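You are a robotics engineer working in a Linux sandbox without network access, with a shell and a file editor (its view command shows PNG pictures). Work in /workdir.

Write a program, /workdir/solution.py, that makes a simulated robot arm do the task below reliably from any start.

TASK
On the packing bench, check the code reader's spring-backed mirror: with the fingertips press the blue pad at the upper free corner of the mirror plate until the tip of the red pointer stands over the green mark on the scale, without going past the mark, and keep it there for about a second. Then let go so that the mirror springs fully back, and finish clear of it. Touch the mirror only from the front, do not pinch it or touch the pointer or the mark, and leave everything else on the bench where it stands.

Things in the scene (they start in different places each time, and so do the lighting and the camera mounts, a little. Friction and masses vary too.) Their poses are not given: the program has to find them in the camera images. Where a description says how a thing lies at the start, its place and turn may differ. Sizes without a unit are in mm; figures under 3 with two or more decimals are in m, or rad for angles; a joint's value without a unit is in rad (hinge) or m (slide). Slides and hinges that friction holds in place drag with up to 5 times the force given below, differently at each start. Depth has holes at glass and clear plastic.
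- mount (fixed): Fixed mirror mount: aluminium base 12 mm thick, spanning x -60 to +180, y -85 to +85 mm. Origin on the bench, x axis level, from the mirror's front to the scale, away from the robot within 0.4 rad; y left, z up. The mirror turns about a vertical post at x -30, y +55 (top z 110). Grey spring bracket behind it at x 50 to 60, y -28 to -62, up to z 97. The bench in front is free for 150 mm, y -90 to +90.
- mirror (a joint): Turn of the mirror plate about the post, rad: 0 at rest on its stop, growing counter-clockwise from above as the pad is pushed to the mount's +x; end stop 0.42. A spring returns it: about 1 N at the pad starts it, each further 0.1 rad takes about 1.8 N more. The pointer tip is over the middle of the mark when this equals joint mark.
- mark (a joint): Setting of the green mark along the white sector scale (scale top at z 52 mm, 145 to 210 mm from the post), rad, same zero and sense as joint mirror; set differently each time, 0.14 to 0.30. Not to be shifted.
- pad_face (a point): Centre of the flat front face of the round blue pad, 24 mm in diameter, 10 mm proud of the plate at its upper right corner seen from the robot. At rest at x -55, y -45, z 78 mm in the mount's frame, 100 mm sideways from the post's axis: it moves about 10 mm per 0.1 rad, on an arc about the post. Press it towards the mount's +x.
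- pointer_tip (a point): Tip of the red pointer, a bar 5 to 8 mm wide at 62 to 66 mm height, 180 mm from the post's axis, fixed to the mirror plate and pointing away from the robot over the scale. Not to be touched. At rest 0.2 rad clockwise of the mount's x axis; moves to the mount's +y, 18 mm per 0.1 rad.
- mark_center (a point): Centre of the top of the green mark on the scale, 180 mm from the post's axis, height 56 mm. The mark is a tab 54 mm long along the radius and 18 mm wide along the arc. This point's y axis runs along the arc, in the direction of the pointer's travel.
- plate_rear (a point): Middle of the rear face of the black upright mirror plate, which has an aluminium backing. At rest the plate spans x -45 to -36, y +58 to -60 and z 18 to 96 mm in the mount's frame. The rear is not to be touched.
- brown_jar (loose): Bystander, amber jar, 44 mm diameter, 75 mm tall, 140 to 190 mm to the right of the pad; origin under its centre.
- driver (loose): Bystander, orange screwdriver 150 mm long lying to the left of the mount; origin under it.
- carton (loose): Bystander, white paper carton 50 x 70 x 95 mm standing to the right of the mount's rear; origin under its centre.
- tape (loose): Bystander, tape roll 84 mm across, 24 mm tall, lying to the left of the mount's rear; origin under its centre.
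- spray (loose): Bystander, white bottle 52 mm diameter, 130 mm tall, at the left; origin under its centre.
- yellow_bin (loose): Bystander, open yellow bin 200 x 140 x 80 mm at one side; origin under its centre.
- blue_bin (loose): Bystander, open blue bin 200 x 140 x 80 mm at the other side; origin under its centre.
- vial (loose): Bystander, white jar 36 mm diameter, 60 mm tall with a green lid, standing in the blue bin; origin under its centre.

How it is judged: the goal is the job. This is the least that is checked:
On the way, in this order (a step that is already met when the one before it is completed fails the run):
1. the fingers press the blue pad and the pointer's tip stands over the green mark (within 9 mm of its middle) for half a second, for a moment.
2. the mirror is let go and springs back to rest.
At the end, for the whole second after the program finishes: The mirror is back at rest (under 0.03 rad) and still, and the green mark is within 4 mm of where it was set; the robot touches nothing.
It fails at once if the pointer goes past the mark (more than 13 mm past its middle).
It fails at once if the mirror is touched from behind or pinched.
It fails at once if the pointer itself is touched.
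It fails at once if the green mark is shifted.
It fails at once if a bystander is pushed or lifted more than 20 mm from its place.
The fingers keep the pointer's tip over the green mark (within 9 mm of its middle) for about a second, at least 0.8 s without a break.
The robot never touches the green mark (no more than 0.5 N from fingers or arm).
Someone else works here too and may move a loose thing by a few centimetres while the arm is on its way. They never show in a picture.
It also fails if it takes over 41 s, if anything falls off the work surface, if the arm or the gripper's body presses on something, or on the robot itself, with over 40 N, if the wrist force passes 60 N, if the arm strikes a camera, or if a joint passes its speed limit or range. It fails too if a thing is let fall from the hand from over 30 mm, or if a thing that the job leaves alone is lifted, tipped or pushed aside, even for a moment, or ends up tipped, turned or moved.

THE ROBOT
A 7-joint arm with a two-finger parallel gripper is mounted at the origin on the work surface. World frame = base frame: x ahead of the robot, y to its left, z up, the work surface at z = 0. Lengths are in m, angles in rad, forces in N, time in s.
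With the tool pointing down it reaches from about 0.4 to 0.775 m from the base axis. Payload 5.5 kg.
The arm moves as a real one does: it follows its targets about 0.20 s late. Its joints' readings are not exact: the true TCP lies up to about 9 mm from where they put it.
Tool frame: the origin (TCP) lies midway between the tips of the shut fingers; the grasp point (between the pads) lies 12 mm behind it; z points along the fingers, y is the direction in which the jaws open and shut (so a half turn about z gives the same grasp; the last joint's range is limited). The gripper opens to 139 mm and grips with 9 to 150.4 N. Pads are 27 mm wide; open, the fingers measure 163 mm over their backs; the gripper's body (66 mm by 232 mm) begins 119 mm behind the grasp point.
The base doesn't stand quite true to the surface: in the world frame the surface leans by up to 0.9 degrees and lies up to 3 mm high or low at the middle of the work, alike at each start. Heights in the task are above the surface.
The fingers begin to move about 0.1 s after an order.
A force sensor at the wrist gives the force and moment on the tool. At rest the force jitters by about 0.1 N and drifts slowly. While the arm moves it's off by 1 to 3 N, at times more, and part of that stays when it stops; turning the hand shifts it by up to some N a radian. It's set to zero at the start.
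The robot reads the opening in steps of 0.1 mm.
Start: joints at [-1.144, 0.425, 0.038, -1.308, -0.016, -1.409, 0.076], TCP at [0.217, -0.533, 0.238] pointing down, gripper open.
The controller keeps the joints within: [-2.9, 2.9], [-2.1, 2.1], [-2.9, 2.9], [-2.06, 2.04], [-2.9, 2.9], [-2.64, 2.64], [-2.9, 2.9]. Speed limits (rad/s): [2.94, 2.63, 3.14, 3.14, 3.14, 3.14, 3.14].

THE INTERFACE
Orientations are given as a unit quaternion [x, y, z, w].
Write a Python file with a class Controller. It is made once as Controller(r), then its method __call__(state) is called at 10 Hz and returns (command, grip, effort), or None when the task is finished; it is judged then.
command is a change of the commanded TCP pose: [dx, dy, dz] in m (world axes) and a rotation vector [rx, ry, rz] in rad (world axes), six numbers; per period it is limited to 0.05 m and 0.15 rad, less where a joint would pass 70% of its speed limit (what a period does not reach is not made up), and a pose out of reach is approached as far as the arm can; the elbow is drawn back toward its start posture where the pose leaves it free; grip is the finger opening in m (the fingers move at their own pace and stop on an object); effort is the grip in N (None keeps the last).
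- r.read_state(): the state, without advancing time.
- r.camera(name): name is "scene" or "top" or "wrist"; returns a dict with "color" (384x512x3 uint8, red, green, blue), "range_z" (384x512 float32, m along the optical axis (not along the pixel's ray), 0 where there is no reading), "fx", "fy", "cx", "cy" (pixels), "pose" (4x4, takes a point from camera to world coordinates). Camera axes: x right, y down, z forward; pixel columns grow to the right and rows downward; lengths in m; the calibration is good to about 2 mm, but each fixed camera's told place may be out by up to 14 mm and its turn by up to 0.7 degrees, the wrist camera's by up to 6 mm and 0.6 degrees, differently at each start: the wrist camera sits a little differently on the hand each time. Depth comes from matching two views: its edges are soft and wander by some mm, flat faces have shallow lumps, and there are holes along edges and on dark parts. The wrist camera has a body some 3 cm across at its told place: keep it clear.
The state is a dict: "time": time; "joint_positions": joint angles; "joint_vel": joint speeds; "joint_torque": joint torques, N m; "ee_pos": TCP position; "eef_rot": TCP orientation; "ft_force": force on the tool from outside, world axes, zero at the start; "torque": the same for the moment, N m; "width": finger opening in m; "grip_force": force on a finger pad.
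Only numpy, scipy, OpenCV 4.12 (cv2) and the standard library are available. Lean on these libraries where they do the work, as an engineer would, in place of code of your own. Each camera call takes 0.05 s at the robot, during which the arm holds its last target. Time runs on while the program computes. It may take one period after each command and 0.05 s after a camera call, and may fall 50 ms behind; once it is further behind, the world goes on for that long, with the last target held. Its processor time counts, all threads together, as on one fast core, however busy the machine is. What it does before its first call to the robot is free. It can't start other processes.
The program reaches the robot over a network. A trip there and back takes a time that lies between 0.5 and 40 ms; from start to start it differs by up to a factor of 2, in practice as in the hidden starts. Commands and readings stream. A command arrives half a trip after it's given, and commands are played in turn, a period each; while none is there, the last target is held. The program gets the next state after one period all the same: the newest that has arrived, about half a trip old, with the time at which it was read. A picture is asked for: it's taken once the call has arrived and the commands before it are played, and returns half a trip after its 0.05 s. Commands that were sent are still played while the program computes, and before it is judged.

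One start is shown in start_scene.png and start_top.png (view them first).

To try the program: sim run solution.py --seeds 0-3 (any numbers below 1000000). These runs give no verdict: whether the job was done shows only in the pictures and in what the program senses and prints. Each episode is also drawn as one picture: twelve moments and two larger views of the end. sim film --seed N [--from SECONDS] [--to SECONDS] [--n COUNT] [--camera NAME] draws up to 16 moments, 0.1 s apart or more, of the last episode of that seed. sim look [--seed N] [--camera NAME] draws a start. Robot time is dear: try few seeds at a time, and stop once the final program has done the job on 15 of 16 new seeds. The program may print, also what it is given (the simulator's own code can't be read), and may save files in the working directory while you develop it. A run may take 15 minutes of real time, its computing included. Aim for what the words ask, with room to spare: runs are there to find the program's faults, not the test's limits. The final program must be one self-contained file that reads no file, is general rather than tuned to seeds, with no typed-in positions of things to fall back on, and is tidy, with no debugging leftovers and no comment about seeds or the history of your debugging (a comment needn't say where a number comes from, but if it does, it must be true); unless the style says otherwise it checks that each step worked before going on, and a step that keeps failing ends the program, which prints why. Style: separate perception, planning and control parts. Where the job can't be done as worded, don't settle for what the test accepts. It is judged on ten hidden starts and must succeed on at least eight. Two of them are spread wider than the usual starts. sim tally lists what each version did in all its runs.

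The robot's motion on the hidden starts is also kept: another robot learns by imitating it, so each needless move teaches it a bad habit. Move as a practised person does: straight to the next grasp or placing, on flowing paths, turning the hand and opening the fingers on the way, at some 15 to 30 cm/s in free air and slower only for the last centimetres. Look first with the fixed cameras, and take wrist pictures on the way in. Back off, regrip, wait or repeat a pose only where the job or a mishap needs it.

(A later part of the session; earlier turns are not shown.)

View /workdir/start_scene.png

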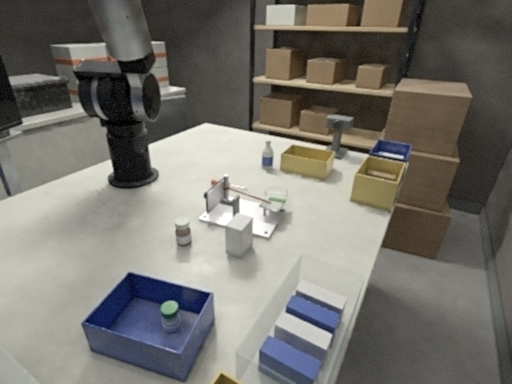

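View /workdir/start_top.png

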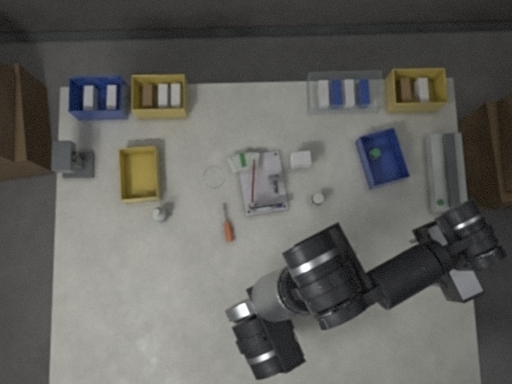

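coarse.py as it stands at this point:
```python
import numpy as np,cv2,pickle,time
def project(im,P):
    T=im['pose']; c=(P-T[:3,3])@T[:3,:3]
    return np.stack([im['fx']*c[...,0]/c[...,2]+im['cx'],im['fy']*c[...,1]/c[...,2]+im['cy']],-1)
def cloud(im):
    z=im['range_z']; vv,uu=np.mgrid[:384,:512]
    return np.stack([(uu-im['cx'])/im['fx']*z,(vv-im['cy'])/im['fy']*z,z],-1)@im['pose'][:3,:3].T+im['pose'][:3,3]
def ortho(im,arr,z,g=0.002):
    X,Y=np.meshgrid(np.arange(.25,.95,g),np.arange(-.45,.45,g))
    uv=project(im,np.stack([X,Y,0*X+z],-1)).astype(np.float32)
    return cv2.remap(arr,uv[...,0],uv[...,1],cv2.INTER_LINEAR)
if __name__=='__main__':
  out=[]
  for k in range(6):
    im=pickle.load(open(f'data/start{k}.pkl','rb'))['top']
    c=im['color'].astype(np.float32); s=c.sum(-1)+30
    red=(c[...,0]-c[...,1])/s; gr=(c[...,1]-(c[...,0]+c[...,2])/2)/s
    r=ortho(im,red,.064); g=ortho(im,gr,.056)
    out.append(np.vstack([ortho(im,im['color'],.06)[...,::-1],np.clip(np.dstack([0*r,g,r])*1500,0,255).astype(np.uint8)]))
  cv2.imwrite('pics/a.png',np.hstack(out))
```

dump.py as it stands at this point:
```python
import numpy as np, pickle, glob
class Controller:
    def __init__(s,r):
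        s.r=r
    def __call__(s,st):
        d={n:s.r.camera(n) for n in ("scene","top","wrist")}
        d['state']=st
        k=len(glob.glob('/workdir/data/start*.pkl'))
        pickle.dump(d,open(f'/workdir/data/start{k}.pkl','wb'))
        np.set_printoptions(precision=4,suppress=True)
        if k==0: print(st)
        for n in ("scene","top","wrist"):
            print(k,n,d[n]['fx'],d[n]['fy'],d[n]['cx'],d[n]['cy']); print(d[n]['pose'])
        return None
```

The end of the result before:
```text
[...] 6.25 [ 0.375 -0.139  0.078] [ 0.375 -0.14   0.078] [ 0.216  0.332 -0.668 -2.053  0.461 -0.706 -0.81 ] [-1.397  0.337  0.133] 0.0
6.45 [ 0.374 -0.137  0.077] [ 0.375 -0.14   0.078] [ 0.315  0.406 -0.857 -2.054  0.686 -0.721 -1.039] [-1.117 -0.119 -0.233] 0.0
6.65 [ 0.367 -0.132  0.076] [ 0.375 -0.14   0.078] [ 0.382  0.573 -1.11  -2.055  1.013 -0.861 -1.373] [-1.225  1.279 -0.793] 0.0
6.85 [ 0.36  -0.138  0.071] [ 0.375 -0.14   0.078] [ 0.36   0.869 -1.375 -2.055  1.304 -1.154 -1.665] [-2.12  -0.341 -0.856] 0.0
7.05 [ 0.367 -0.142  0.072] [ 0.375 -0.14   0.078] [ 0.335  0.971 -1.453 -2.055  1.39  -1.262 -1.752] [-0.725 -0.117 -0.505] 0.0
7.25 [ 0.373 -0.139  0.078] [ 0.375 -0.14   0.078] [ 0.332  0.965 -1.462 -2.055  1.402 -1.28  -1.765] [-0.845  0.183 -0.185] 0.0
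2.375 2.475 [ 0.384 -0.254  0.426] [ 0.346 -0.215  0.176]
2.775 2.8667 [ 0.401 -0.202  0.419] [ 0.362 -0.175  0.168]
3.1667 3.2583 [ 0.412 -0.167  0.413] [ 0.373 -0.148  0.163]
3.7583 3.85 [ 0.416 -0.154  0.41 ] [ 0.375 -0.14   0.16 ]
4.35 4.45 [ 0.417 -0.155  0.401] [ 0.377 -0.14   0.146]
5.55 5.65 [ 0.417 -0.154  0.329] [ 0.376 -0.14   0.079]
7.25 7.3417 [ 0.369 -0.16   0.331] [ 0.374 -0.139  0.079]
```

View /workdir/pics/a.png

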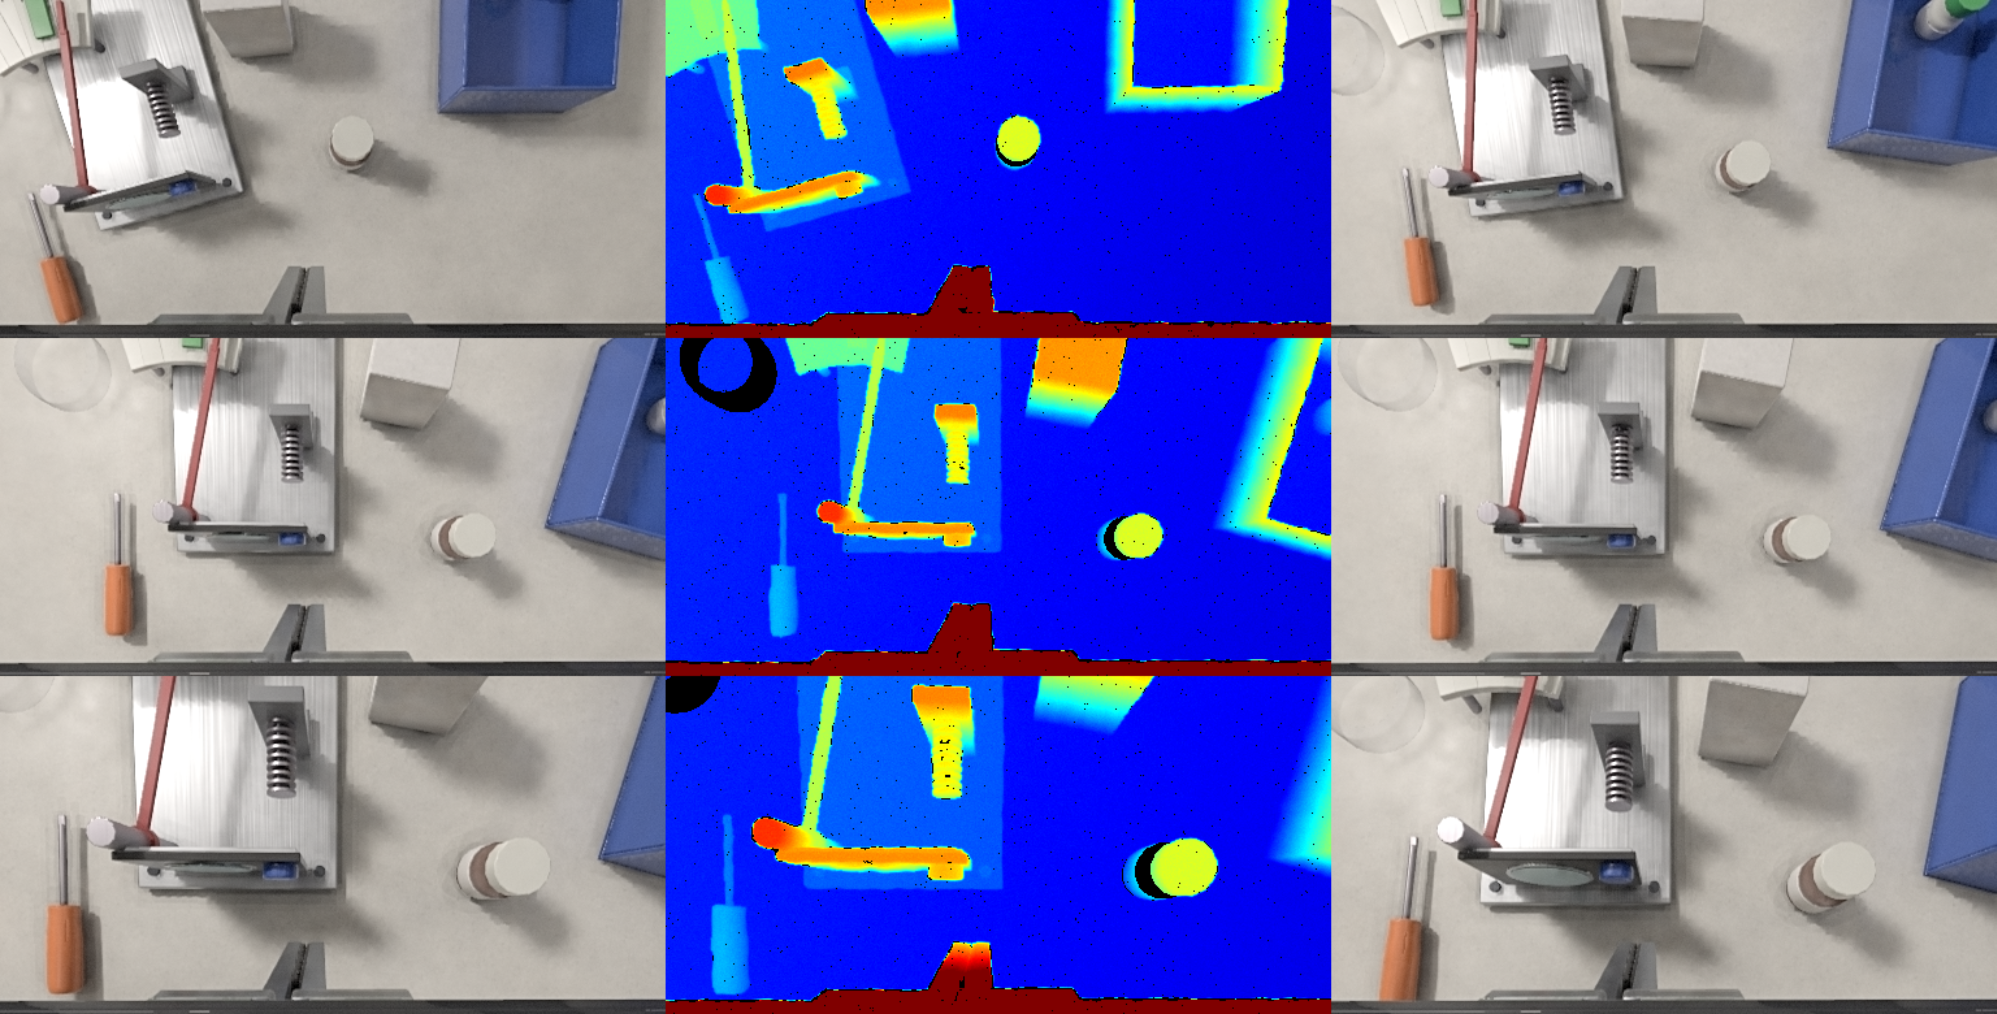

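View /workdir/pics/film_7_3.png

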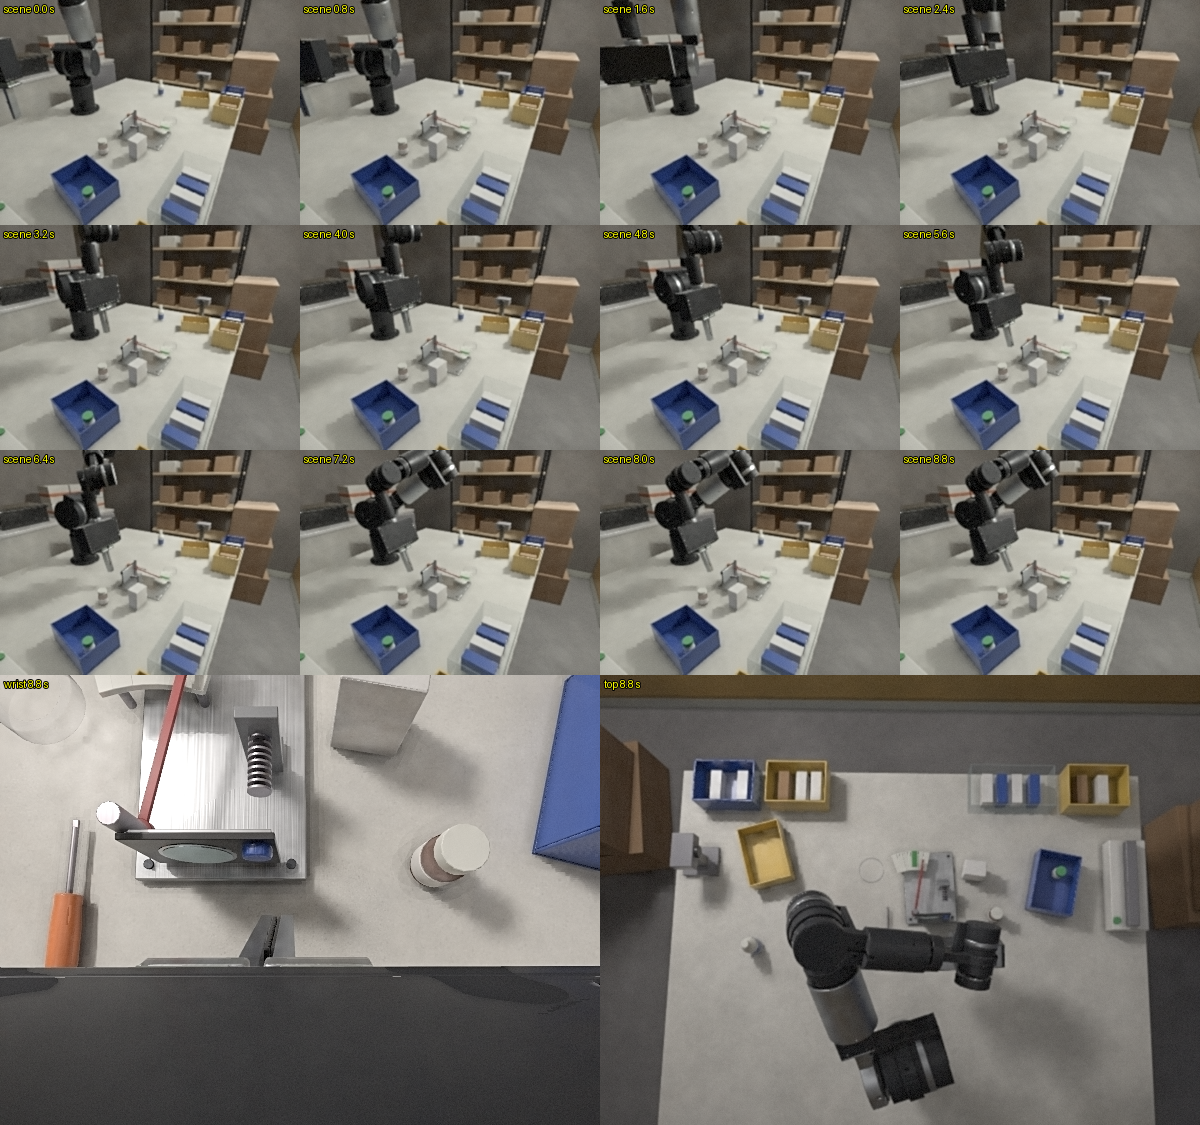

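```bash
cd /workdir; cat > kin.py <<'E'
import numpy as np,pickle,itertools
from scipy.spatial.transform import Rotation as R
from scipy.optimize import least_squares
np.set_printoptions(precision=4,suppress=True,linewidth=150)
log,pics,m=pickle.load(open('data/ex_0.448.pkl','rb'))
Q=np.array([s['joint_positions'] for s in log]);P=np.array([s['ee_pos'] for s in log]);O=R.from_quat([s['eef_rot'] for s in log])
def rots(Q,sg):
    r=R.identity(len(Q));out=[]
    for i,a in enumerate('zyzyzyz'):
        r=r*R.from_euler(a,sg[i]*Q[:,i:i+1]);out.append(r)
    return out
best=[]
for sg in itertools.product((1,-1),repeat=7):
    d=rots(Q,sg)[-1].inv()*O
    best.append(((d*d[0].inv()).magnitude().max(),sg,d[0].as_rotvec()))
best.sort(key=lambda b:b[0]);print(best[:3])
sg=best[0][1]; rs=rots(Q,sg)
# offsets per link
A=np.concatenate([np.tile(np.eye(3)[:,2:],(len(Q),1,1))]+[rs[i].as_matrix()[:,:,c] for i,c in ((0,[0,1]),(1,[0,2]),(2,[0,1]),(3,[0,2]),(4,[0,1]),(5,[0,2]))],2).reshape(len(Q)*3,-1)
x,res,rk,sv=np.linalg.lstsq(A,P.ravel(),rcond=None);print(x,np.abs(A@x-P.ravel()).max(),sv)
E
python3 kin.py
```

```text
[(np.float64(6.894330451157913e-16), (1, 1, 1, -1, 1, -1, 1), array([ 0.    , -0.    ,  3.1416])), (np.float64(0.6709091165169175), (1, -1, 1, 1, 1, 1, 1), array([0.0002, 0.0007, 3.1416])), (np.float64(0.9726854973239083), (1, 1, -1, -1, -1, -1, -1), array([-0.    , -0.0007, -3.0625]))]
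[ 0.3235 -0.      0.0992  0.      0.467  -0.     -0.0761 -0.      0.3826  0.     -0.0598  0.      0.4477] 9.992007221626409e-16 [18.0345 17.5531 13.8145  5.3405  4.1667  2.4898  1.8084  1.666   0.8924  0.6874  0.6102  0.1509  0.1155]
```

```bash
cd /workdir; cat > v3.py <<'E'
import numpy as np,cv2,pickle
from coarse import cloud,project
from scipy.spatial.transform import Rotation as R
np.set_printoptions(precision=4,suppress=True,linewidth=150)
log,pics,m=pickle.load(open('data/ex_0.448.pkl','rb'))
d=pickle.load(open('data/start0.pkl','rb'))
def T(s):
    t=np.eye(4);t[:3,:3]=R.from_quat(s['eef_rot']).as_matrix();t[:3,3]=s['ee_pos'];return t
HE=np.linalg.inv(T(d['state']))@d['wrist']['pose'];print(HE)
p=dict(pics[3]);p['pose']=HE
P=cloud(p)
ok=(p['range_z']>0)&(P[...,2]<.03)&(abs(P[...,1])<.04)
for z in np.arange(.012,-.1,-.005):
    q=P[ok&(abs(P[...,2]-z)<.0025)]
    if len(q): print(round(z,3),len(q),np.percentile(q[:,0],[5,50,95]),np.percentile(q[:,1],[1,99]))
im=cv2.resize(p['color'][190:250,200:270,::-1],None,fx=12,fy=12,interpolation=cv2.INTER_NEAREST)
h=cv2.applyColorMap(np.clip((P[...,2]+.06)/.09*255,0,255).astype(np.uint8),cv2.COLORMAP_JET);h[p['range_z']==0]=0
h=cv2.resize(h[190:250,200:270],None,fx=12,fy=12,interpolation=cv2.INTER_NEAREST)
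for q in [(.0135,.012,0),(.0135,-.012,0),(.0135,0,0)]:
    uv=(project(p,np.array(q))-[200,190]+.5)*12
    for x in (im,h):cv2.circle(x,tuple(int(a) for a in uv),4,(0,255,255),-1)
cv2.imwrite('pics/a.png',np.hstack([im,h]))
for p in pics:
    P=cloud(p)[:200][p['range_z'][:200]>0]
    b=P[abs(P[:,2])<.02][::20]; k=np.ones(len(b),bool)
    for t in(.008,.004,.003,.002):
        c=np.linalg.lstsq(np.c_[b[k,:2],np.ones(k.sum())],b[k,2],rcond=None)[0];k=abs(b[:,:2]@c[:2]+c[2]-b[:,2])<t
    h=P[:,2]-P[:,:2]@c[:2]-c[2]
    q=(h>.103)&(h<.125)&(np.linalg.norm(P[:,:2]-m[0],axis=1)<.05)
    print(c[:2],c@[.45,-.1,1],q.sum(),np.median(P[q,:2],0),np.median(h[q]))
E
python3 v3.py
```

View /workdir/pics/a.png

```text
[[ 0.0002 -0.9765 -0.2155  0.0773]
 [ 1.      0.0002 -0.0001  0.0173]
 [ 0.0001 -0.2155  0.9765 -0.241 ]
 [ 0.      0.      0.      1.    ]]
0.012 3 [0.0084 0.0084 0.0084] [-0.0065  0.0026]
0.007 3 [-0.0009  0.009   0.0097] [-0.0191 -0.0071]
0.002 16 [0.0097 0.0105 0.011 ] [-0.0089  0.0112]
-0.003 8 [0.0012 0.0107 0.0118] [-0.0193  0.0122]
-0.008 25 [0.0109 0.013  0.0134] [-0.0111  0.0106]
-0.013 42 [0.0028 0.0131 0.0136] [-0.0193  0.0286]
-0.018 53 [0.0108 0.013  0.0135] [-0.0171  0.0122]
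-0.023 61 [0.0099 0.013  0.0134] [-0.0166  0.0127]
-0.028 65 [0.0097 0.0129 0.0134] [-0.0161  0.0216]
-0.033 68 [0.0105 0.0129 0.0134] [-0.0138  0.0129]
-0.038 68 [0.0092 0.0128 0.0133] [-0.012   0.0205]
-0.043 69 [0.0075 0.0129 0.0134] [-0.0182  0.0148]
-0.048 82 [0.0112 0.013  0.0135] [-0.0116  0.0318]
-0.053 83 [0.0106 0.013  0.0136] [-0.0145  0.0325]
-0.058 92 [0.011  0.0132 0.0137] [-0.0152  0.0134]
-0.063 102 [0.0116 0.0131 0.0137] [-0.0129  0.0128]
-0.068 122 [0.0114 0.013  0.0136] [-0.013   0.0143]
-0.073 153 [0.009  0.013  0.0136] [-0.0125  0.0143]
-0.078 126 [0.009  0.0132 0.0137] [-0.0249  0.0138]
-0.083 104 [0.0095 0.0135 0.0141] [-0.0133  0.0139]
-0.088 58 [0.0111 0.0137 0.0153] [-0.0228  0.0136]
-0.093 37 [0.0122 0.0135 0.0163] [-0.0169  0.0121]
-0.098 22 [0.0132 0.0151 0.019 ] [-0.0209  0.0347]
[0.0122 0.0134] 0.002730960378015892 225 [ 0.4479 -0.0202] 0.10955637724062534
[0.0109 0.0127] 0.002295362426662302 231 [ 0.4471 -0.0193] 0.10955401657605993
[0.0082 0.0127] 0.0020709650448948636 227 [ 0.4471 -0.0191] 0.10953798450515648
[0.0075 0.0129] 0.0019476756093302844 236 [ 0.4471 -0.0191] 0.10951553842250139
[0.0071 0.0129] 0.0019709580181568043 246 [ 0.4471 -0.0189] 0.10952633610329984
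[0.0062 0.0121] 0.0017630172079356947 476 [ 0.447  -0.0201] 0.10965254684621394
[0.0037 0.0131] 0.0009191216698625428 416 [ 0.4446 -0.0211] 0.10956919483007138
```

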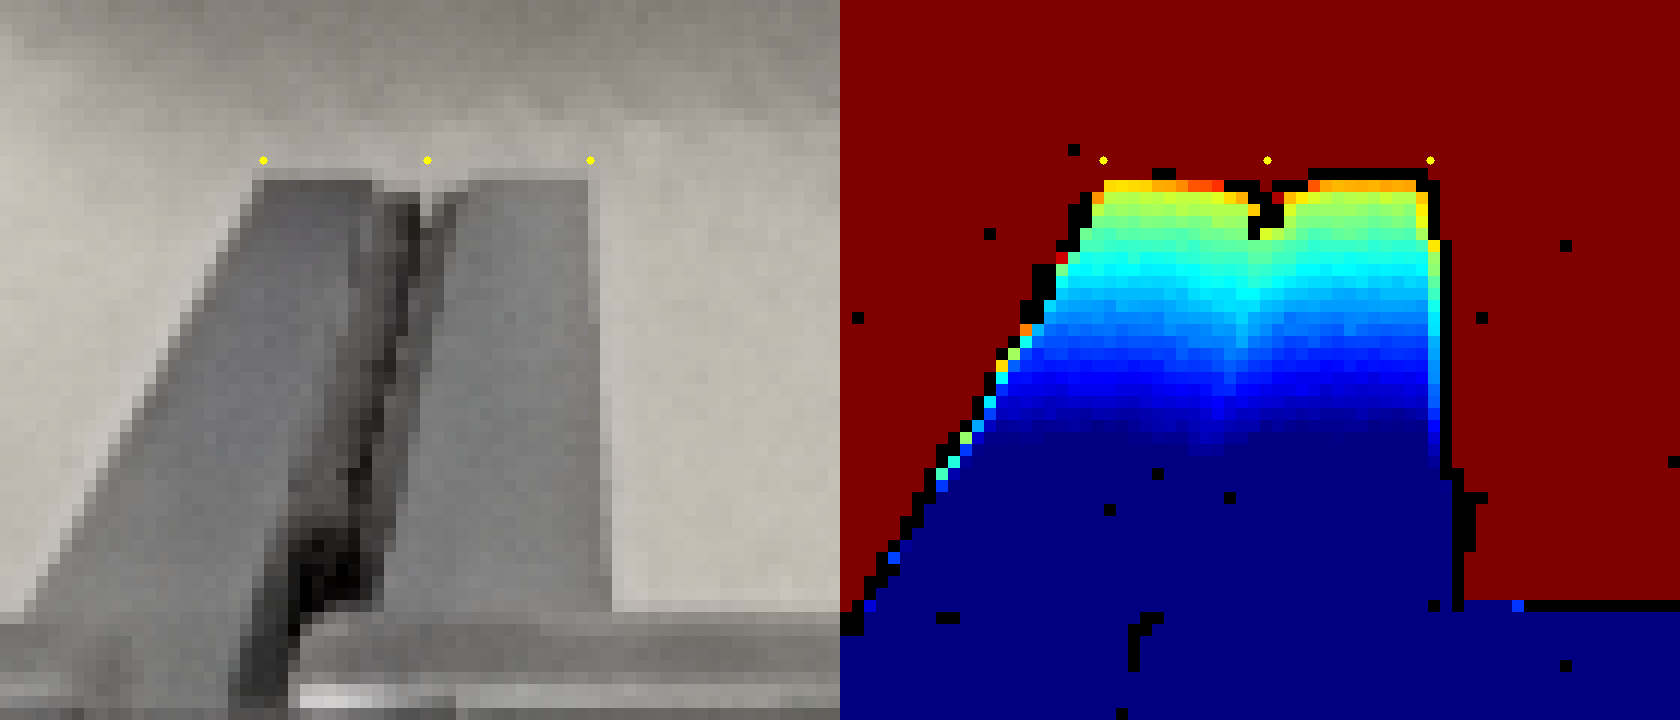

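```bash
cd /workdir; cat > solution.py <<'E'
"""Check the spring-backed mirror: press its pad until the pointer is over the mark, hold, let go.

The top camera finds the mount and the wrist camera refines it on the way in. The shut
fingertips then push the pad along its arc while the wrist camera watches the gap between
pointer and mark. Lengths are in m and angles in rad; a hand pose is (x, y, z, yaw) with the
fingers pointing down.
"""
from dataclasses import dataclass, replace

import cv2
import numpy as np
from scipy.interpolate import BPoly
from scipy.spatial.transform import Rotation

# The mount, from the task description. Plan positions are taken from the post's axis.
PAD_FROM_POST = np.array([-0.025, -0.100])
PAD_HEIGHT = 0.078
PAD_RADIUS = np.linalg.norm(PAD_FROM_POST)
POST_HEIGHT = 0.110
POINTER_HEIGHT = 0.064
POINTER_REST = -0.2
MARK_HEIGHT = 0.054
MARK_WIDTH = 0.018
SCALE_RADIUS = 0.180

# Half the size of the shut fingertips, across the pads and across the two fingers.
FINGERTIP_HALF = np.array([0.0135, 0.012])


class StepFailed(Exception):
    """A step did not work; the message says why."""


def heading(angle):
    return np.array([np.cos(angle), np.sin(angle)])


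def turned(vectors, angle):
    """Plan vectors turned counter-clockwise by angle."""
    return np.asarray(vectors) @ np.array([heading(angle), heading(angle + np.pi / 2)])


def bearing(vector):
    return np.arctan2(vector[..., 1], vector[..., 0])


@dataclass(frozen=True)
class Mount:
    post: np.ndarray    # plan position of the post's axis
    yaw: float          # direction of the mount's x axis
    bench: float        # world height of the bench under the pad
    mark: float         # mirror angle that puts the pointer over the mark

    def in_pointer_frame(self, points):
        """Plan points as (along, left of) the pointer at rest, from the post."""
        return turned(points - self.post, -self.yaw - POINTER_REST)


# ---------------------------------------------------------------------------- perception

class View:
    """One colour and depth picture, with heights measured from the bench seen in it."""

    def __init__(self, picture):
        self.pose = np.asarray(picture["pose"])
        self.depth = picture["range_z"]
        rows, columns = np.indices(self.depth.shape, dtype=np.float32)
        rays = np.dstack([(columns - picture["cx"]) / picture["fx"],
                          (rows - picture["cy"]) / picture["fy"], np.ones_like(rows)])
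        self.rays = cv2.transform(rays.astype(np.float32), self.pose[:3, :3])
        self.points = self.rays * self.depth[..., None] + self.pose[:3, 3].astype(np.float32)
        self.plane = self._fit_bench()
        self.height = np.where(self.depth > 0, self.points[..., 2] - self.bench_at(self.points), np.nan)
        red, green, blue = cv2.split(picture["color"].astype(np.float32))
        brightness = red + green + blue + 30
        self.redness = cv2.morphologyEx((red - green) / brightness, cv2.MORPH_TOPHAT,
                                        np.ones((21, 21), np.uint8))
        self.greenness = (green - np.maximum(red, blue)) / brightness

    def _fit_bench(self):
        points = self.points[::5, ::5][self.depth[::5, ::5] > 0].astype(float)
        points = points[np.abs(points[:, 2]) < 0.04]
        if len(points) < 200:
            raise StepFailed("the bench is not in the picture")
        design = np.c_[points[:, :2], np.ones(len(points))]
        plane = np.array([0.0, 0.0, np.median(points[:, 2])])
        for band in (0.012, 0.007, 0.004, 0.003, 0.003):
            near = np.abs(design @ plane - points[:, 2]) < band
            plane = np.linalg.lstsq(design[near], points[near, 2], rcond=None)[0]
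        return plane

    def bench_at(self, points):
        return points[..., 0] * self.plane[0] + points[..., 1] * self.plane[1] + self.plane[2]

    def blobs(self, mask, height, tolerance):
        """Plan points of each patch of mask that lies at the given height above the bench."""
        _, labels, stats, _ = cv2.connectedComponentsWithStats(mask.astype(np.uint8))
        eye = self.pose[:3, 3]
        normal = np.array([-self.plane[0], -self.plane[1], 1.0])
        found = []
        for label, (left, top, width, tall, area) in enumerate(stats):
            if label == 0 or area < 15:
                continue
            box = np.s_[top:top + tall, left:left + width]
            patch = labels[box] == label
            if np.mean(np.abs(self.height[box][patch] - height) < tolerance) < 0.15:
                continue
            rays = self.rays[box][patch]
            reach = (height + self.plane[2] - eye @ normal) / (rays @ normal)
            found.append(eye[:2] + rays[:, :2] * reach[:, None])
        return found

    def red_blobs(self, tolerance):
        return self.blobs(self.redness > 0.04, POINTER_HEIGHT, tolerance)

    def green_blobs(self, tolerance):
        return self.blobs(self.greenness > 0.04, MARK_HEIGHT, tolerance)


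@dataclass(frozen=True)
class Bar:
    """A straight strip in plan; its direction points away from the robot."""
    centre: np.ndarray
    direction: np.ndarray
    length: float
    width: float

    @classmethod
    def fit(cls, points):
        line = cv2.fitLine(points.astype(np.float32) * 1000, cv2.DIST_HUBER, 3, 0.01, 0.001).ravel()
        centre, direction = line[2:].astype(float) / 1000, line[:2].astype(float)
        direction *= np.sign(direction @ centre)
        length, width = np.sqrt(12) * turned(points - centre, -bearing(direction)).std(axis=0)
        return cls(centre, direction, length, width)

    def offset_of(self, point):
        """A plan point as (along, left of) the bar, from its centre."""
        return turned(point - self.centre, -bearing(self.direction))


def find_mount(view):
    """The mount from the top camera: a long thin red bar with a green tab left of its far end."""
    tabs = [Bar.fit(points) for points in view.green_blobs(0.025)]
    tabs = [tab for tab in tabs if 0.03 < tab.length < 0.08 and tab.width < 0.03]
    bars = [Bar.fit(points) for points in view.red_blobs(0.035)]
    for bar in sorted(bars, key=lambda bar: -bar.length):
        if not (0.08 < bar.length < 0.22 and bar.width < 0.02):
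            continue
        for tab in tabs:
            along, left = bar.offset_of(tab.centre)
            if 0.02 < along < 0.15 and 0.012 < left < 0.07:
                mark = np.arcsin(left / SCALE_RADIUS)
                post = bar.centre + bar.direction * (along - SCALE_RADIUS * np.cos(mark))
                return Mount(post, bearing(bar.direction) - POINTER_REST, view.bench_at(post), mark)
    raise StepFailed("the top camera shows no red pointer beside a green mark")


def find_pointer(view, post):
    """The pointer in a wrist picture, without its hub."""
    pieces = [points[np.linalg.norm(points - post, axis=1) > 0.025] for points in view.red_blobs(0.012)]
    pieces = [points for points in pieces if len(points) > 30]
    for points in sorted(pieces, key=len, reverse=True):
        bar = Bar.fit(points)
        along, left = bar.offset_of(post)
        if bar.length > 0.05 and bar.width < 0.015 and along < 0 and abs(left) < 0.008:
            return bar
    raise StepFailed("the wrist camera does not see the pointer")


def with_mark_seen(view, mount):
    """The mount with its mark measured afresh, if the picture shows the mark's whole width."""
    points = mount.in_pointer_frame(np.vstack([np.empty((0, 2))] + view.green_blobs(0.012)))
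    points = turned(points, -mount.mark)
    points = points[np.all(np.abs(points - [SCALE_RADIUS, 0]) < [0.035, 0.022], axis=1)]
    if len(points) < 100:
        return mount
    right, left = np.percentile(points[:, 1], [1, 99])
    if abs(left - right - MARK_WIDTH) > 0.003:
        return mount
    return replace(mount, mark=mount.mark + (left + right) / 2 / points[:, 0].mean())


def refine_mount(view, mount):
    """The mount from a wrist picture that shows the top of the post and the pointer at rest."""
    top = view.points[np.abs(view.height - POST_HEIGHT) < 0.006][:, :2].astype(float)
    top = top[np.linalg.norm(top - mount.post, axis=1) < 0.06]
    if len(top) < 40:
        raise StepFailed("the wrist camera does not see the mirror's post")
    post = np.median(top, axis=0)
    pointer = find_pointer(view, post)
    yaw = bearing(pointer.direction) - POINTER_REST
    if abs(yaw - mount.yaw) > 0.1:
        raise StepFailed("the pictures disagree about the mount's direction")
    post = pointer.centre + pointer.direction * pointer.offset_of(post)[0]
    bench = view.bench_at(post + turned(PAD_FROM_POST, yaw))
    return with_mark_seen(view, Mount(post, yaw, bench, mount.mark))


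def mirror_angle(view, mount):
    """How far the mirror is turned, from where the pointer crosses the scale."""
    pointer = find_pointer(view, mount.post)
    tip = pointer.centre + pointer.direction * (pointer.offset_of(mount.post)[0] + SCALE_RADIUS)
    return bearing(mount.in_pointer_frame(tip))


def fingertip_shift(view, tool):
    """Where the wrist camera sees the shut fingertips, as (ahead, left) of where it should."""
    near = view.points[(view.depth > 0.18) & (view.depth < 0.28)]
    ahead, right, down = ((near - tool[:3, 3]) @ tool[:3, :3]).T
    finger = (down > -0.045) & (down < -0.015) & (np.abs(right) < 0.026) & (np.abs(ahead - 0.0135) < 0.012)
    if finger.sum() < 100:
        raise StepFailed("the wrist camera does not see the fingertips")
    face = np.median(ahead[finger])
    sides = np.percentile(right[finger & (np.abs(ahead - face) < 0.0015)], [3, 97])
    return np.array([face - FINGERTIP_HALF[0], -sides.mean()])


# ------------------------------------------------------------------------------ planning

HAND_YAW = -0.3         # from the mount's x axis; brings the scale into the wrist picture
TIP_DEPTH = 0.003       # the fingertips reach this far below the pad's centre
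LEAD_IN = -0.10         # the press starts this far before the pad, as an angle on its arc


@dataclass(frozen=True)
class PressArc:
    """Hand poses that keep the fingertips' leading edge on the pad as the mirror turns."""
    mount: Mount
    shift: np.ndarray

    def _edge(self):
        return turned(FINGERTIP_HALF + self.shift, self.mount.yaw + HAND_YAW)

    def pose(self, angle):
        mount = self.mount
        pad = mount.post + turned(PAD_FROM_POST, mount.yaw + angle)
        return np.r_[pad - self._edge(), mount.bench + PAD_HEIGHT - TIP_DEPTH, mount.yaw + HAND_YAW]

    def angle_at(self, position):
        """The mirror angle that goes with a TCP position on the arc."""
        edge = position[:2] + self._edge() - self.mount.post
        return bearing(turned(edge, -self.mount.yaw - bearing(PAD_FROM_POST)))

    def beside(self, angle, back, right, up):
        """A pose moved off the arc along the mount's axes."""
        return self.pose(angle) + np.r_[turned([-back, -right], self.mount.yaw), up, 0]


class Path:
    """A Bezier curve of hand poses that is used up from its start."""

    def __init__(self, control_poses):
        self.poses = BPoly(np.array(control_poses)[:, None, :], [0, 1])(np.linspace(0, 1, 200))

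    def _distances(self):
        return np.r_[0, np.cumsum(np.linalg.norm(np.diff(self.poses[:, :3], axis=0), axis=1))]

    @property
    def remaining(self):
        return self._distances()[-1]

    def advance(self, distance):
        along = self._distances()
        pose = np.array([np.interp(distance, along, column) for column in self.poses.T])
        self.poses = np.vstack([pose, self.poses[along > distance]])
        return pose

    def bend_to(self, end):
        """Move the end of the path, easing the change in over most of what is left."""
        along = self._distances()
        share = np.clip(along / (0.7 * along[-1]), 0, 1)
        self.poses = self.poses + np.outer(share ** 2 * (3 - 2 * share), end - self.poses[-1])


def approach_path(start, arc):
    """Over the bystanders, down into the free space before the mount and in towards the pad."""
    above = arc.beside(LEAD_IN, back=0.025, right=0.01, up=0.11)
    above[2] = min(above[2], start[2])
    midway = (start + above) / 2
    midway[3] = above[3]
    return Path([start, midway, above, arc.beside(LEAD_IN, 0.035, 0, 0), arc.pose(LEAD_IN)])


def release_path(start, arc):
    """Back with the returning pad until it rests, then away and up."""
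    return Path([start, arc.pose(0), arc.pose(LEAD_IN), arc.beside(LEAD_IN, 0.015, 0, 0),
                 arc.beside(LEAD_IN, 0.02, 0, 0.06)])


def next_speed(speed, distance, cruise, acceleration, dt, final=0.0):
    """Speed for the next dt: up to cruise, and down to final by the end of the distance."""
    lead = acceleration * dt / 2
    braking = np.sqrt(lead ** 2 + final ** 2 + 2 * acceleration * distance) - lead
    return min(cruise, speed + acceleration * dt, max(braking, final))


# ------------------------------------------------------------------------------- control

PERIOD = 0.1
PICTURE_PAUSE = 0.08            # the arm holds its target about this long for a picture
SETTLE_TICKS = 3
GRIP_EFFORT = 20.0
FORCE_LIMIT = 18.0

TRAVEL_SPEED, TRAVEL_ACCELERATION = 0.27, 0.45
PRESS_SPEED, PRESS_ACCELERATION = 0.03, 0.08
RELEASE_SPEED, LEAVE_SPEED, LEAVE_ACCELERATION = 0.06, 0.15, 0.3

LOOK_DISTANCES = (0.13, 0.05)   # path left when the wrist pictures are taken
BLIND_DISTANCE = 0.08           # without a wrist fix the hand stops this short of the end
AIM_SHORT = 0.004               # mirror angle to stay short of the mark's middle
ON_MARK = 0.02
MAX_SLACK = 0.12                # push beyond the mirror's angle that means the pad is missed
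AT_REST = 0.025
HOLD_TIME = 1.0
TRIES = 3


def pose_matrix(state):
    matrix = np.eye(4)
    matrix[:3, :3] = Rotation.from_quat(state["eef_rot"]).as_matrix()
    matrix[:3, 3] = state["ee_pos"]
    return matrix


class Controller:
    """Runs the job as a generator that yields the hand pose wanted for each period."""

    def __init__(self, robot):
        self.robot = robot
        self.state = robot.read_state()
        tool = pose_matrix(self.state)
        self.commanded = np.r_[tool[:3, 3], bearing(tool[:2, 0])]
        self.tool_in_camera = np.linalg.inv(robot.camera("wrist")["pose"]) @ tool
        self.arc = None
        self.job = self.run()

    def __call__(self, state):
        self.state = state
        try:
            pose = next(self.job)
        except StopIteration:
            return None
        except StepFailed as failure:
            print(f"Stopped: {failure}.")
            return None
        step = pose - self.commanded
        self.commanded = pose
        return np.r_[step[:3], 0, 0, step[3]], 0.0, GRIP_EFFORT

    def run(self):
        mount = yield from self.insist(lambda: find_mount(View(self.robot.camera("top"))))
        self.arc = PressArc(mount, np.zeros(2))
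        for attempt in range(1, TRIES + 1):
            yield from self.approach()
            try:
                yield from self.press()
                yield from self.hold()
                break
            except StepFailed as failure:
                print(f"Press {attempt} failed: {failure}.")
            finally:
                pass
            yield from self.release()
        else:
            raise StepFailed("the pointer could not be held over the mark")
        yield from self.release()
        print("Done: the pointer was held over the mark and the mirror sprang back.")

    def insist(self, look):
        """The result of look, tried again from a standstill if it fails."""
        for _ in range(TRIES):
            try:
                return look()
            except StepFailed:
                yield self.commanded
        return look()

    def wait(self, ticks):
        for _ in range(ticks):
            yield self.commanded

    def wrist_view(self):
        """A wrist picture and the tool's pose when it was taken."""
        view = View(self.robot.camera("wrist"))
        return view, view.pose @ self.tool_in_camera

    def relocate(self):
        view, tool = self.wrist_view()
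        self.arc = PressArc(refine_mount(view, self.arc.mount), fingertip_shift(view, tool))

    def read_scale(self):
        """The mirror angle still to go, and the hand's angle on the arc at that moment."""
        view, tool = self.wrist_view()
        mount = with_mark_seen(view, self.arc.mount)
        self.arc = replace(self.arc, mount=mount)
        mirror, hand = mirror_angle(view, mount), self.arc.angle_at(tool[:3, 3])
        if hand - mirror > MAX_SLACK:
            raise StepFailed("the mirror does not follow the fingers")
        return mount.mark - AIM_SHORT - mirror, hand

    def check_force(self):
        if np.linalg.norm(self.state["ft_force"]) > FORCE_LIMIT:
            raise StepFailed("the fingers met more force than the spring gives")

    def approach(self):
        """Travel to the start of the press, correcting the path from wrist pictures."""
        path = approach_path(self.commanded, self.arc)
        looks = list(LOOK_DISTANCES)
        speed, paused, located = 0.0, False, False
        while path.remaining > 0:
            self.check_force()
            look = bool(looks) and path.remaining - speed * PERIOD < looks[0]
            dt = PERIOD + PICTURE_PAUSE / 2 * (look + paused)
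            speed = next_speed(speed, max(path.remaining - 0.005, 0), TRAVEL_SPEED,
                               TRAVEL_ACCELERATION * min(1, 0.4 + 5 * path.remaining), dt, PRESS_SPEED)
            yield path.advance(speed * dt)
            paused = look
            if not look:
                continue
            try:
                self.relocate()
            except StepFailed:
                if not located and path.remaining > BLIND_DISTANCE:
                    continue
                if not located:
                    speed = 0.0
                    yield from self.wait(SETTLE_TICKS)
                    yield from self.insist(self.relocate)
            located = True
            looks.pop(0)
            path.bend_to(self.arc.pose(LEAD_IN))

    def push_to(self, goal, speed=0.0, watch=False):
        """Move along the arc to a mirror angle; if watching, let the pointer set the goal."""
        angle, tick = self.arc.angle_at(self.commanded), 0
        while abs(goal - angle) > 1e-4:
            self.check_force()
            distance = abs(goal - angle) * PAD_RADIUS
            speed = next_speed(speed, distance, PRESS_SPEED, PRESS_ACCELERATION, PERIOD)
            angle += np.sign(goal - angle) * min(speed * PERIOD, distance) / PAD_RADIUS
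            yield self.arc.pose(angle)
            tick += 1
            if watch and angle > 0.08 and tick >= 3:
                gap, hand = self.read_scale()
                goal, tick = max(hand + gap, angle), 0

    def press(self):
        """Push until the pointer is over the mark.

        The hand never has less to go than the pointer, so a goal set from a picture errs short.
        """
        yield from self.push_to(self.arc.mount.mark - 2 * ON_MARK, PRESS_SPEED, watch=True)

    def hold(self):
        """Keep the pointer over the mark for the hold time, trimming the push if it is off."""
        yield from self.wait(SETTLE_TICKS - 1)
        since, trims = None, 0
        while since is None or self.state["time"] - since < HOLD_TIME - 0.3:
            self.check_force()
            gap, _ = yield from self.insist(self.read_scale)
            if abs(gap) > ON_MARK:
                since, trims = None, trims + 1
                if trims > TRIES:
                    raise StepFailed("the pointer does not stay over the mark")
                yield from self.push_to(self.arc.angle_at(self.commanded) + gap)
            elif since is None:
                since = self.state["time"]
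            yield from self.wait(SETTLE_TICKS)

    def release(self):
        """Let the mirror return against the fingertips, move clear and check that it is at rest."""
        path = release_path(self.commanded, self.arc)
        speed = 0.0
        while path.remaining > 1e-5:
            touching = self.arc.angle_at(self.commanded) > LEAD_IN / 2
            cruise = RELEASE_SPEED if touching else LEAVE_SPEED
            speed = next_speed(speed, path.remaining, cruise, LEAVE_ACCELERATION, PERIOD)
            yield path.advance(speed * PERIOD)
        yield from self.insist(self.check_rest)

    def check_rest(self):
        if abs(mirror_angle(self.wrist_view()[0], self.arc.mount)) > AT_REST:
            raise StepFailed("the mirror did not spring back")
E
cat > devtail.py <<'E'

import pickle, time as _t
_C=Controller
class _R:
    def __init__(s,r): s.r=r; s.pics=[]; s.t=0
    def read_state(s): return s.r.read_state()
    def camera(s,n):
        p=s.r.camera(n); s.pics.append((n,s.t,p)); return p
class Controller(_C):
    def __init__(s,r):
        s.log=[]; s.arcs=[]; super().__init__(_R(r))
    def relocate(s):
        old=s.arc
        try: super().relocate()
        except StepFailed as e: print(f"{s.state['time']:.2f} relocate failed",e); raise
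        m=s.arc.mount
        print(f"{s.state['time']:.2f} reloc dpost",np.round((m.post-old.mount.post)*1e3,1),f"yaw {m.yaw:.3f} ({m.yaw-old.mount.yaw:+.3f}) mark {old.mount.mark:.3f}->{m.mark:.3f} bench {m.bench*1e3:.1f} shift",np.round(s.arc.shift*1e3,1), 'pad',np.round(s.arc.pose(0)[:2],3))
    def read_scale(s):
        try: g,h=super().read_scale()
        except StepFailed as e: print(f"{s.state['time']:.2f} read failed",e); raise
        m=s.arc.mount.mark
        print(f"{s.state['time']:.2f} hand {h:.3f} mirror {m-AIM_SHORT-g:.3f} mark {m:.3f} tip_err_mm {-(g+AIM_SHORT)*180:+.1f} F {np.linalg.norm(s.state['ft_force']):.1f}")
        return g,h
    def __call__(s,st):
        s.robot.t=st['time']; t=_t.process_time()
        o=super().__call__(st)
        s.log.append(dict(st,cmd=s.commanded.copy(),cpu=_t.process_time()-t)); s.arcs.append(s.arc)
        if o is None:
            q=np.array([l['joint_positions'] for l in s.log]); name=f"run_{s.log[0]['joint_torque'][1]:.4f}_{s.robot.pics[1][2]['pose'][0,3]:.4f}"
            print(name,'q4min %.3f q3 %.2f..%.2f cpu max %.3f'%(q[:,3].min(),q[:,2].min(),q[:,2].max(),max(l['cpu'] for l in s.log)))
            a=s.arc and dict(post=s.arc.mount.post,yaw=s.arc.mount.yaw,bench=s.arc.mount.bench,mark=s.arc.mount.mark,shift=s.arc.shift)
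            pickle.dump((s.log,s.robot.pics,a),open(f'/workdir/data/{name}.pkl','wb'))
        return o
E
cat > off.py <<'E'
from solution import *
import pickle,time
np.set_printoptions(precision=4,suppress=True,linewidth=150)
for k in range(6):
    d=pickle.load(open(f'data/start{k}.pkl','rb')); t=time.process_time(); m=find_mount(View(d['top'])); print(m,time.process_time()-t)
    arc=PressArc(m,np.zeros(2)); p=approach_path(np.array([.217,-.533,.238,-1.18]),arc)
    if k in(0,1,3):
      for rem in (.3,.25,.2,.16,.13,.1,.08,.05,.03,.015,0):
        q=p.advance(p.remaining-rem); print('  ',rem,turned(q[:2]-arc.pose(0)[:2],-m.yaw),q[2]-m.bench,q[3]-m.yaw,np.hypot(*q[:2]))
m=find_mount(View(pickle.load(open(f'data/start0.pkl','rb'))['top']))
log,pics,_=pickle.load(open('data/ex_0.448.pkl','rb'))
d=pickle.load(open('data/start0.pkl','rb'));X=np.linalg.inv(d['wrist']['pose'])@pose_matrix(d['state'])
for p in pics:
    t=time.process_time();v=View(p);mm=refine_mount(v,m);print(mm,fingertip_shift(v,v.pose@X),mirror_angle(v,mm),time.process_time()-t)
E
python3 off.py
```

```text
Mount(post=array([ 0.4473, -0.0331]), yaw=np.float64(0.05524604262567803), bench=np.float64(0.006247101686388852), mark=np.float64(0.15793319508466513)) 0.0651157200000001
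   0.3 [-0.137  -0.2156] 0.2068377041643096 -0.6289735676463151 0.46466620366608474
   0.25 [-0.1159 -0.1714] 0.19647278203065574 -0.5231931085301963 0.44260223387202496
   0.2 [-0.0953 -0.1278] 0.18313701520090694 -0.43832611481769224 0.42512411111071374
   0.16 [-0.0793 -0.0938] 0.16949122254987078 -0.38489609846773387 0.41481711920373115
   0.13 [-0.0677 -0.0692] 0.15692751668047056 -0.3532307864392996 0.40940088305497774
   0.1 [-0.0564 -0.0459] 0.1417998964764869 -0.3288991874768179 0.40610278801913424
   0.08 [-0.0491 -0.0315] 0.12999613285555783 -0.31683575418036825 0.40518468680547115
   0.05 [-0.0382 -0.0128] 0.10932829654959521 -0.3050388330992426 0.4061684272153105
   0.03 [-0.0303 -0.0032] 0.09367132688747572 -0.3012006907499304 0.4092715090751033
   0.015 [-0.0226  0.0015] 0.08178532448852754 -0.30012913648454786 0.4144685737647937
   0 [-0.0099  0.003 ] 0.075 -0.3 0.42559272917499763
Mount(post=array([0.5078, 0.0137]), yaw=np.float64(-0.3925790272653617), bench=np.float64(0.004587906555765744), mark=np.float64(0.27884592361341504)) 0.04534455000000004
   0.3 [-0.0273 -0.2465] 0.20057721078058366 -0.4313766922907443 0.42165505475904386
   0.25 [-0.0292 -0.1976] 0.19040126112836464 -0.3913044817587518 0.4053866298391643
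   0.2 [-0.031  -0.1493] 0.17767970288418355 -0.3583614476775618 0.3946827552532922
   0.16 [-0.0323 -0.1114] 0.16498491248641756 -0.3370463441209239 0.3904139532292743
   0.13 [-0.033  -0.0837] 0.15348149676126097 -0.3240285458276729 0.3897979305721388
   0.1 [-0.0334 -0.0571] 0.13971563886422755 -0.3136507323025122 0.3914307320662546
   0.08 [-0.0332 -0.0402] 0.12892513815398218 -0.30826971031160305 0.39380325506103714
   0.05 [-0.0314 -0.0174] 0.10959118267669356 -0.30266480852357586 0.3995513819476539
   0.03 [-0.0281 -0.0052] 0.0942350758346678 -0.3006680054350766 0.40554662451617396
   0.015 [-0.0223  0.0011] 0.08201365918603011 -0.3000720350279528 0.4126750040390814
   0 [-0.0099  0.003 ] 0.075 -0.3 0.42515992627483146
Mount(post=array([0.5178, 0.0572]), yaw=np.float64(-0.33213267606266056), bench=np.float64(0.010378162685690005), mark=np.float64(0.24629490424317554)) 0.04167665000000009
Mount(post=array([0.4896, 0.2067]), yaw=np.float64(0.3598427061612858), bench=np.float64(-0.005501834777963785), mark=np.float64(0.19846961922853562)) 0.04138704999999998
   0.3 [-0.199  -0.1849] 0.1929248474842496 -0.5224184975298313 0.39762476962369664
   0.25 [-0.1664 -0.1485] 0.1822027212364096 -0.45664601864527216 0.3995220399121772
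   0.2 [-0.1343 -0.1124] 0.169287799904726 -0.4015011702278945 0.40711673168821366
   0.16 [-0.1091 -0.084 ] 0.15682683311975065 -0.36517840851162436 0.4169351432347891
   0.13 [-0.0905 -0.0632] 0.14582076389350493 -0.34268348011916927 0.42621274805483894
   0.1 [-0.0723 -0.0431] 0.13294077812532515 -0.32451918059048085 0.4368828484869825
   0.08 [-0.0606 -0.0304] 0.12303209466552495 -0.3149889393001327 0.4446455447310428
   0.05 [-0.0434 -0.013 ] 0.10563248968492141 -0.30493645749131143 0.45713398528517857
   0.03 [-0.0321 -0.0036] 0.09211082707732511 -0.30128415455639507 0.46625179056576094
   0.015 [-0.0228  0.0014] 0.08144770454750226 -0.30015187498871115 0.47445878170680883
   0 [-0.0099  0.003 ] 0.075 -0.3 0.48692594088355723
Mount(post=array([0.4766, 0.0926]), yaw=np.float64(-0.18774795639020436), bench=np.float64(-0.0060164483756876466), mark=np.float64(0.16302652118915892)) 0.042903450000000065
Mount(post=array([0.4788, 0.111 ]), yaw=np.float64(-0.33349784821451683), bench=np.float64(-0.012811469296095314), mark=np.float64(0.24028888874787177)) 0.04302761999999993
Mount(post=array([ 0.4484, -0.0164]), yaw=np.float64(0.06270723506782083), bench=np.float64(0.0023291981840604537), mark=np.float64(0.15106421331679595)) [-0.0006 -0.0004] 0.00012726266479235122 0.06888303000000007
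Mount(post=array([ 0.4475, -0.0164]), yaw=np.float64(0.06558967185481077), bench=np.float64(0.0018850466138310169), mark=np.float64(0.1496844163830622)) [-0.0007 -0.0006] 0.0 0.05746638000000015
Mount(post=array([ 0.4476, -0.0163]), yaw=np.float64(0.06432557366270825), bench=np.float64(0.0016661172989066726), mark=np.float64(0.15323468560595524)) [-0.0005 -0.0004] 8.205268013089922e-05 0.03587300999999998
Mount(post=array([ 0.4475, -0.0163]), yaw=np.float64(0.06360388918407955), bench=np.float64(0.001557580408422609), mark=np.float64(0.15463876854975256)) [-0.0006 -0.0004] -1.9274705277116445e-17 0.0430495099999999
Mount(post=array([ 0.4474, -0.0163]), yaw=np.float64(0.0629441642727796), bench=np.float64(0.001549792595781392), mark=np.float64(0.15793319508466513)) [-0.0006 -0.0006] 0.00023367737216838731 0.035806719999999626
Mount(post=array([ 0.4473, -0.0171]), yaw=np.float64(0.0596303098495464), bench=np.float64(0.0014220415519300854), mark=np.float64(0.15793319508466513)) [-0.0006 -0.0003] 0.0008384044968590144 0.042368940000000244
Mount(post=array([ 0.4451, -0.0182]), yaw=np.float64(0.0641855402389068), bench=np.float64(0.0005142807557402915), mark=np.float64(0.15793319508466513)) [-0.0006 -0.0002] 0.00047871203355221424 0.03739866000000003
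```

```bash
cd /workdir; python3 - <<'E'
s=open('solution.py').read()
s=s.replace("""            finally:
                pass
""","").replace("abs(left) < 0.008","abs(left) < 0.012")
open('solution.py','w').write(s)
E
cat solution.py devtail.py > dev.py; sim run dev.py --seeds 0,3 || sim run dev.py --seeds 2-3
```

```text
seed 0: ran (8.53 s)
  peaks (forces smoothed over 0.04 s; joint_speed as a share of its limit): {'wrist_N': 6.64, 'joint_speed': 0.25}
  printed:
    2.07 reloc dpost [-4.9 12.4] yaw -0.390 (+0.003) mark 0.279->0.279 bench 2.0 shift [-4.  -1.7] pad [ 0.428 -0.059]
    2.46 reloc dpost [-1.1 -0.2] yaw -0.390 (-0.000) mark 0.279->0.272 bench 1.0 shift [-4.  -1.8] pad [ 0.427 -0.059]
    3.85 hand 0.045 mirror 0.056 mark 0.270 tip_err_mm -38.5 F 4.5
    4.24 hand 0.131 mirror 0.144 mark 0.271 tip_err_mm -22.9 F 6.3
    4.64 hand 0.212 mirror 0.225 mark 0.271 tip_err_mm -8.2 F 7.9
    5.04 hand 0.246 mirror 0.260 mark 0.270 tip_err_mm -1.9 F 8.4
    5.43 hand 0.247 mirror 0.261 mark 0.271 tip_err_mm -1.7 F 8.5
    Done: the pointer was held over the mark and the mirror sprang back.
    run_-72.3010_0.1876 q4min -2.040 q3 -0.11..0.17 cpu max 0.068
seed 3: ran (7.64 s)
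  peaks (forces smoothed over 0.04 s; joint_speed as a share of its limit): {'wrist_N': 4.25, 'joint_speed': 0.26}
  printed:
    1.77 reloc dpost [ 3.  18.6] yaw 0.026 (-0.029) mark 0.158->0.158 bench 2.4 shift [-0.6 -0.5] pad [ 0.412 -0.123]
    2.16 reloc dpost [-1.9 -1.7] yaw 0.061 (+0.036) mark 0.158->0.151 bench 1.8 shift [-0.5 -0.5] pad [ 0.414 -0.126]
    3.55 hand 0.043 mirror 0.049 mark 0.159 tip_err_mm -19.9 F 4.0
    3.94 hand 0.115 mirror 0.119 mark 0.156 tip_err_mm -6.6 F 4.8
    4.24 hand 0.144 mirror 0.149 mark 0.155 tip_err_mm -1.1 F 4.7
    4.64 hand 0.146 mirror 0.151 mark 0.155 tip_err_mm -0.8 F 5.2
    Done: the pointer was held over the mark and the mirror sprang back.
    run_-72.2933_0.2102 q4min -2.040 q3 -0.10..0.18 cpu max 0.089
seed 0 drawn, picture: /workdir/pics/film_9_0.png
seed 3 drawn, picture: /workdir/pics/film_9_3.png
2 run
```

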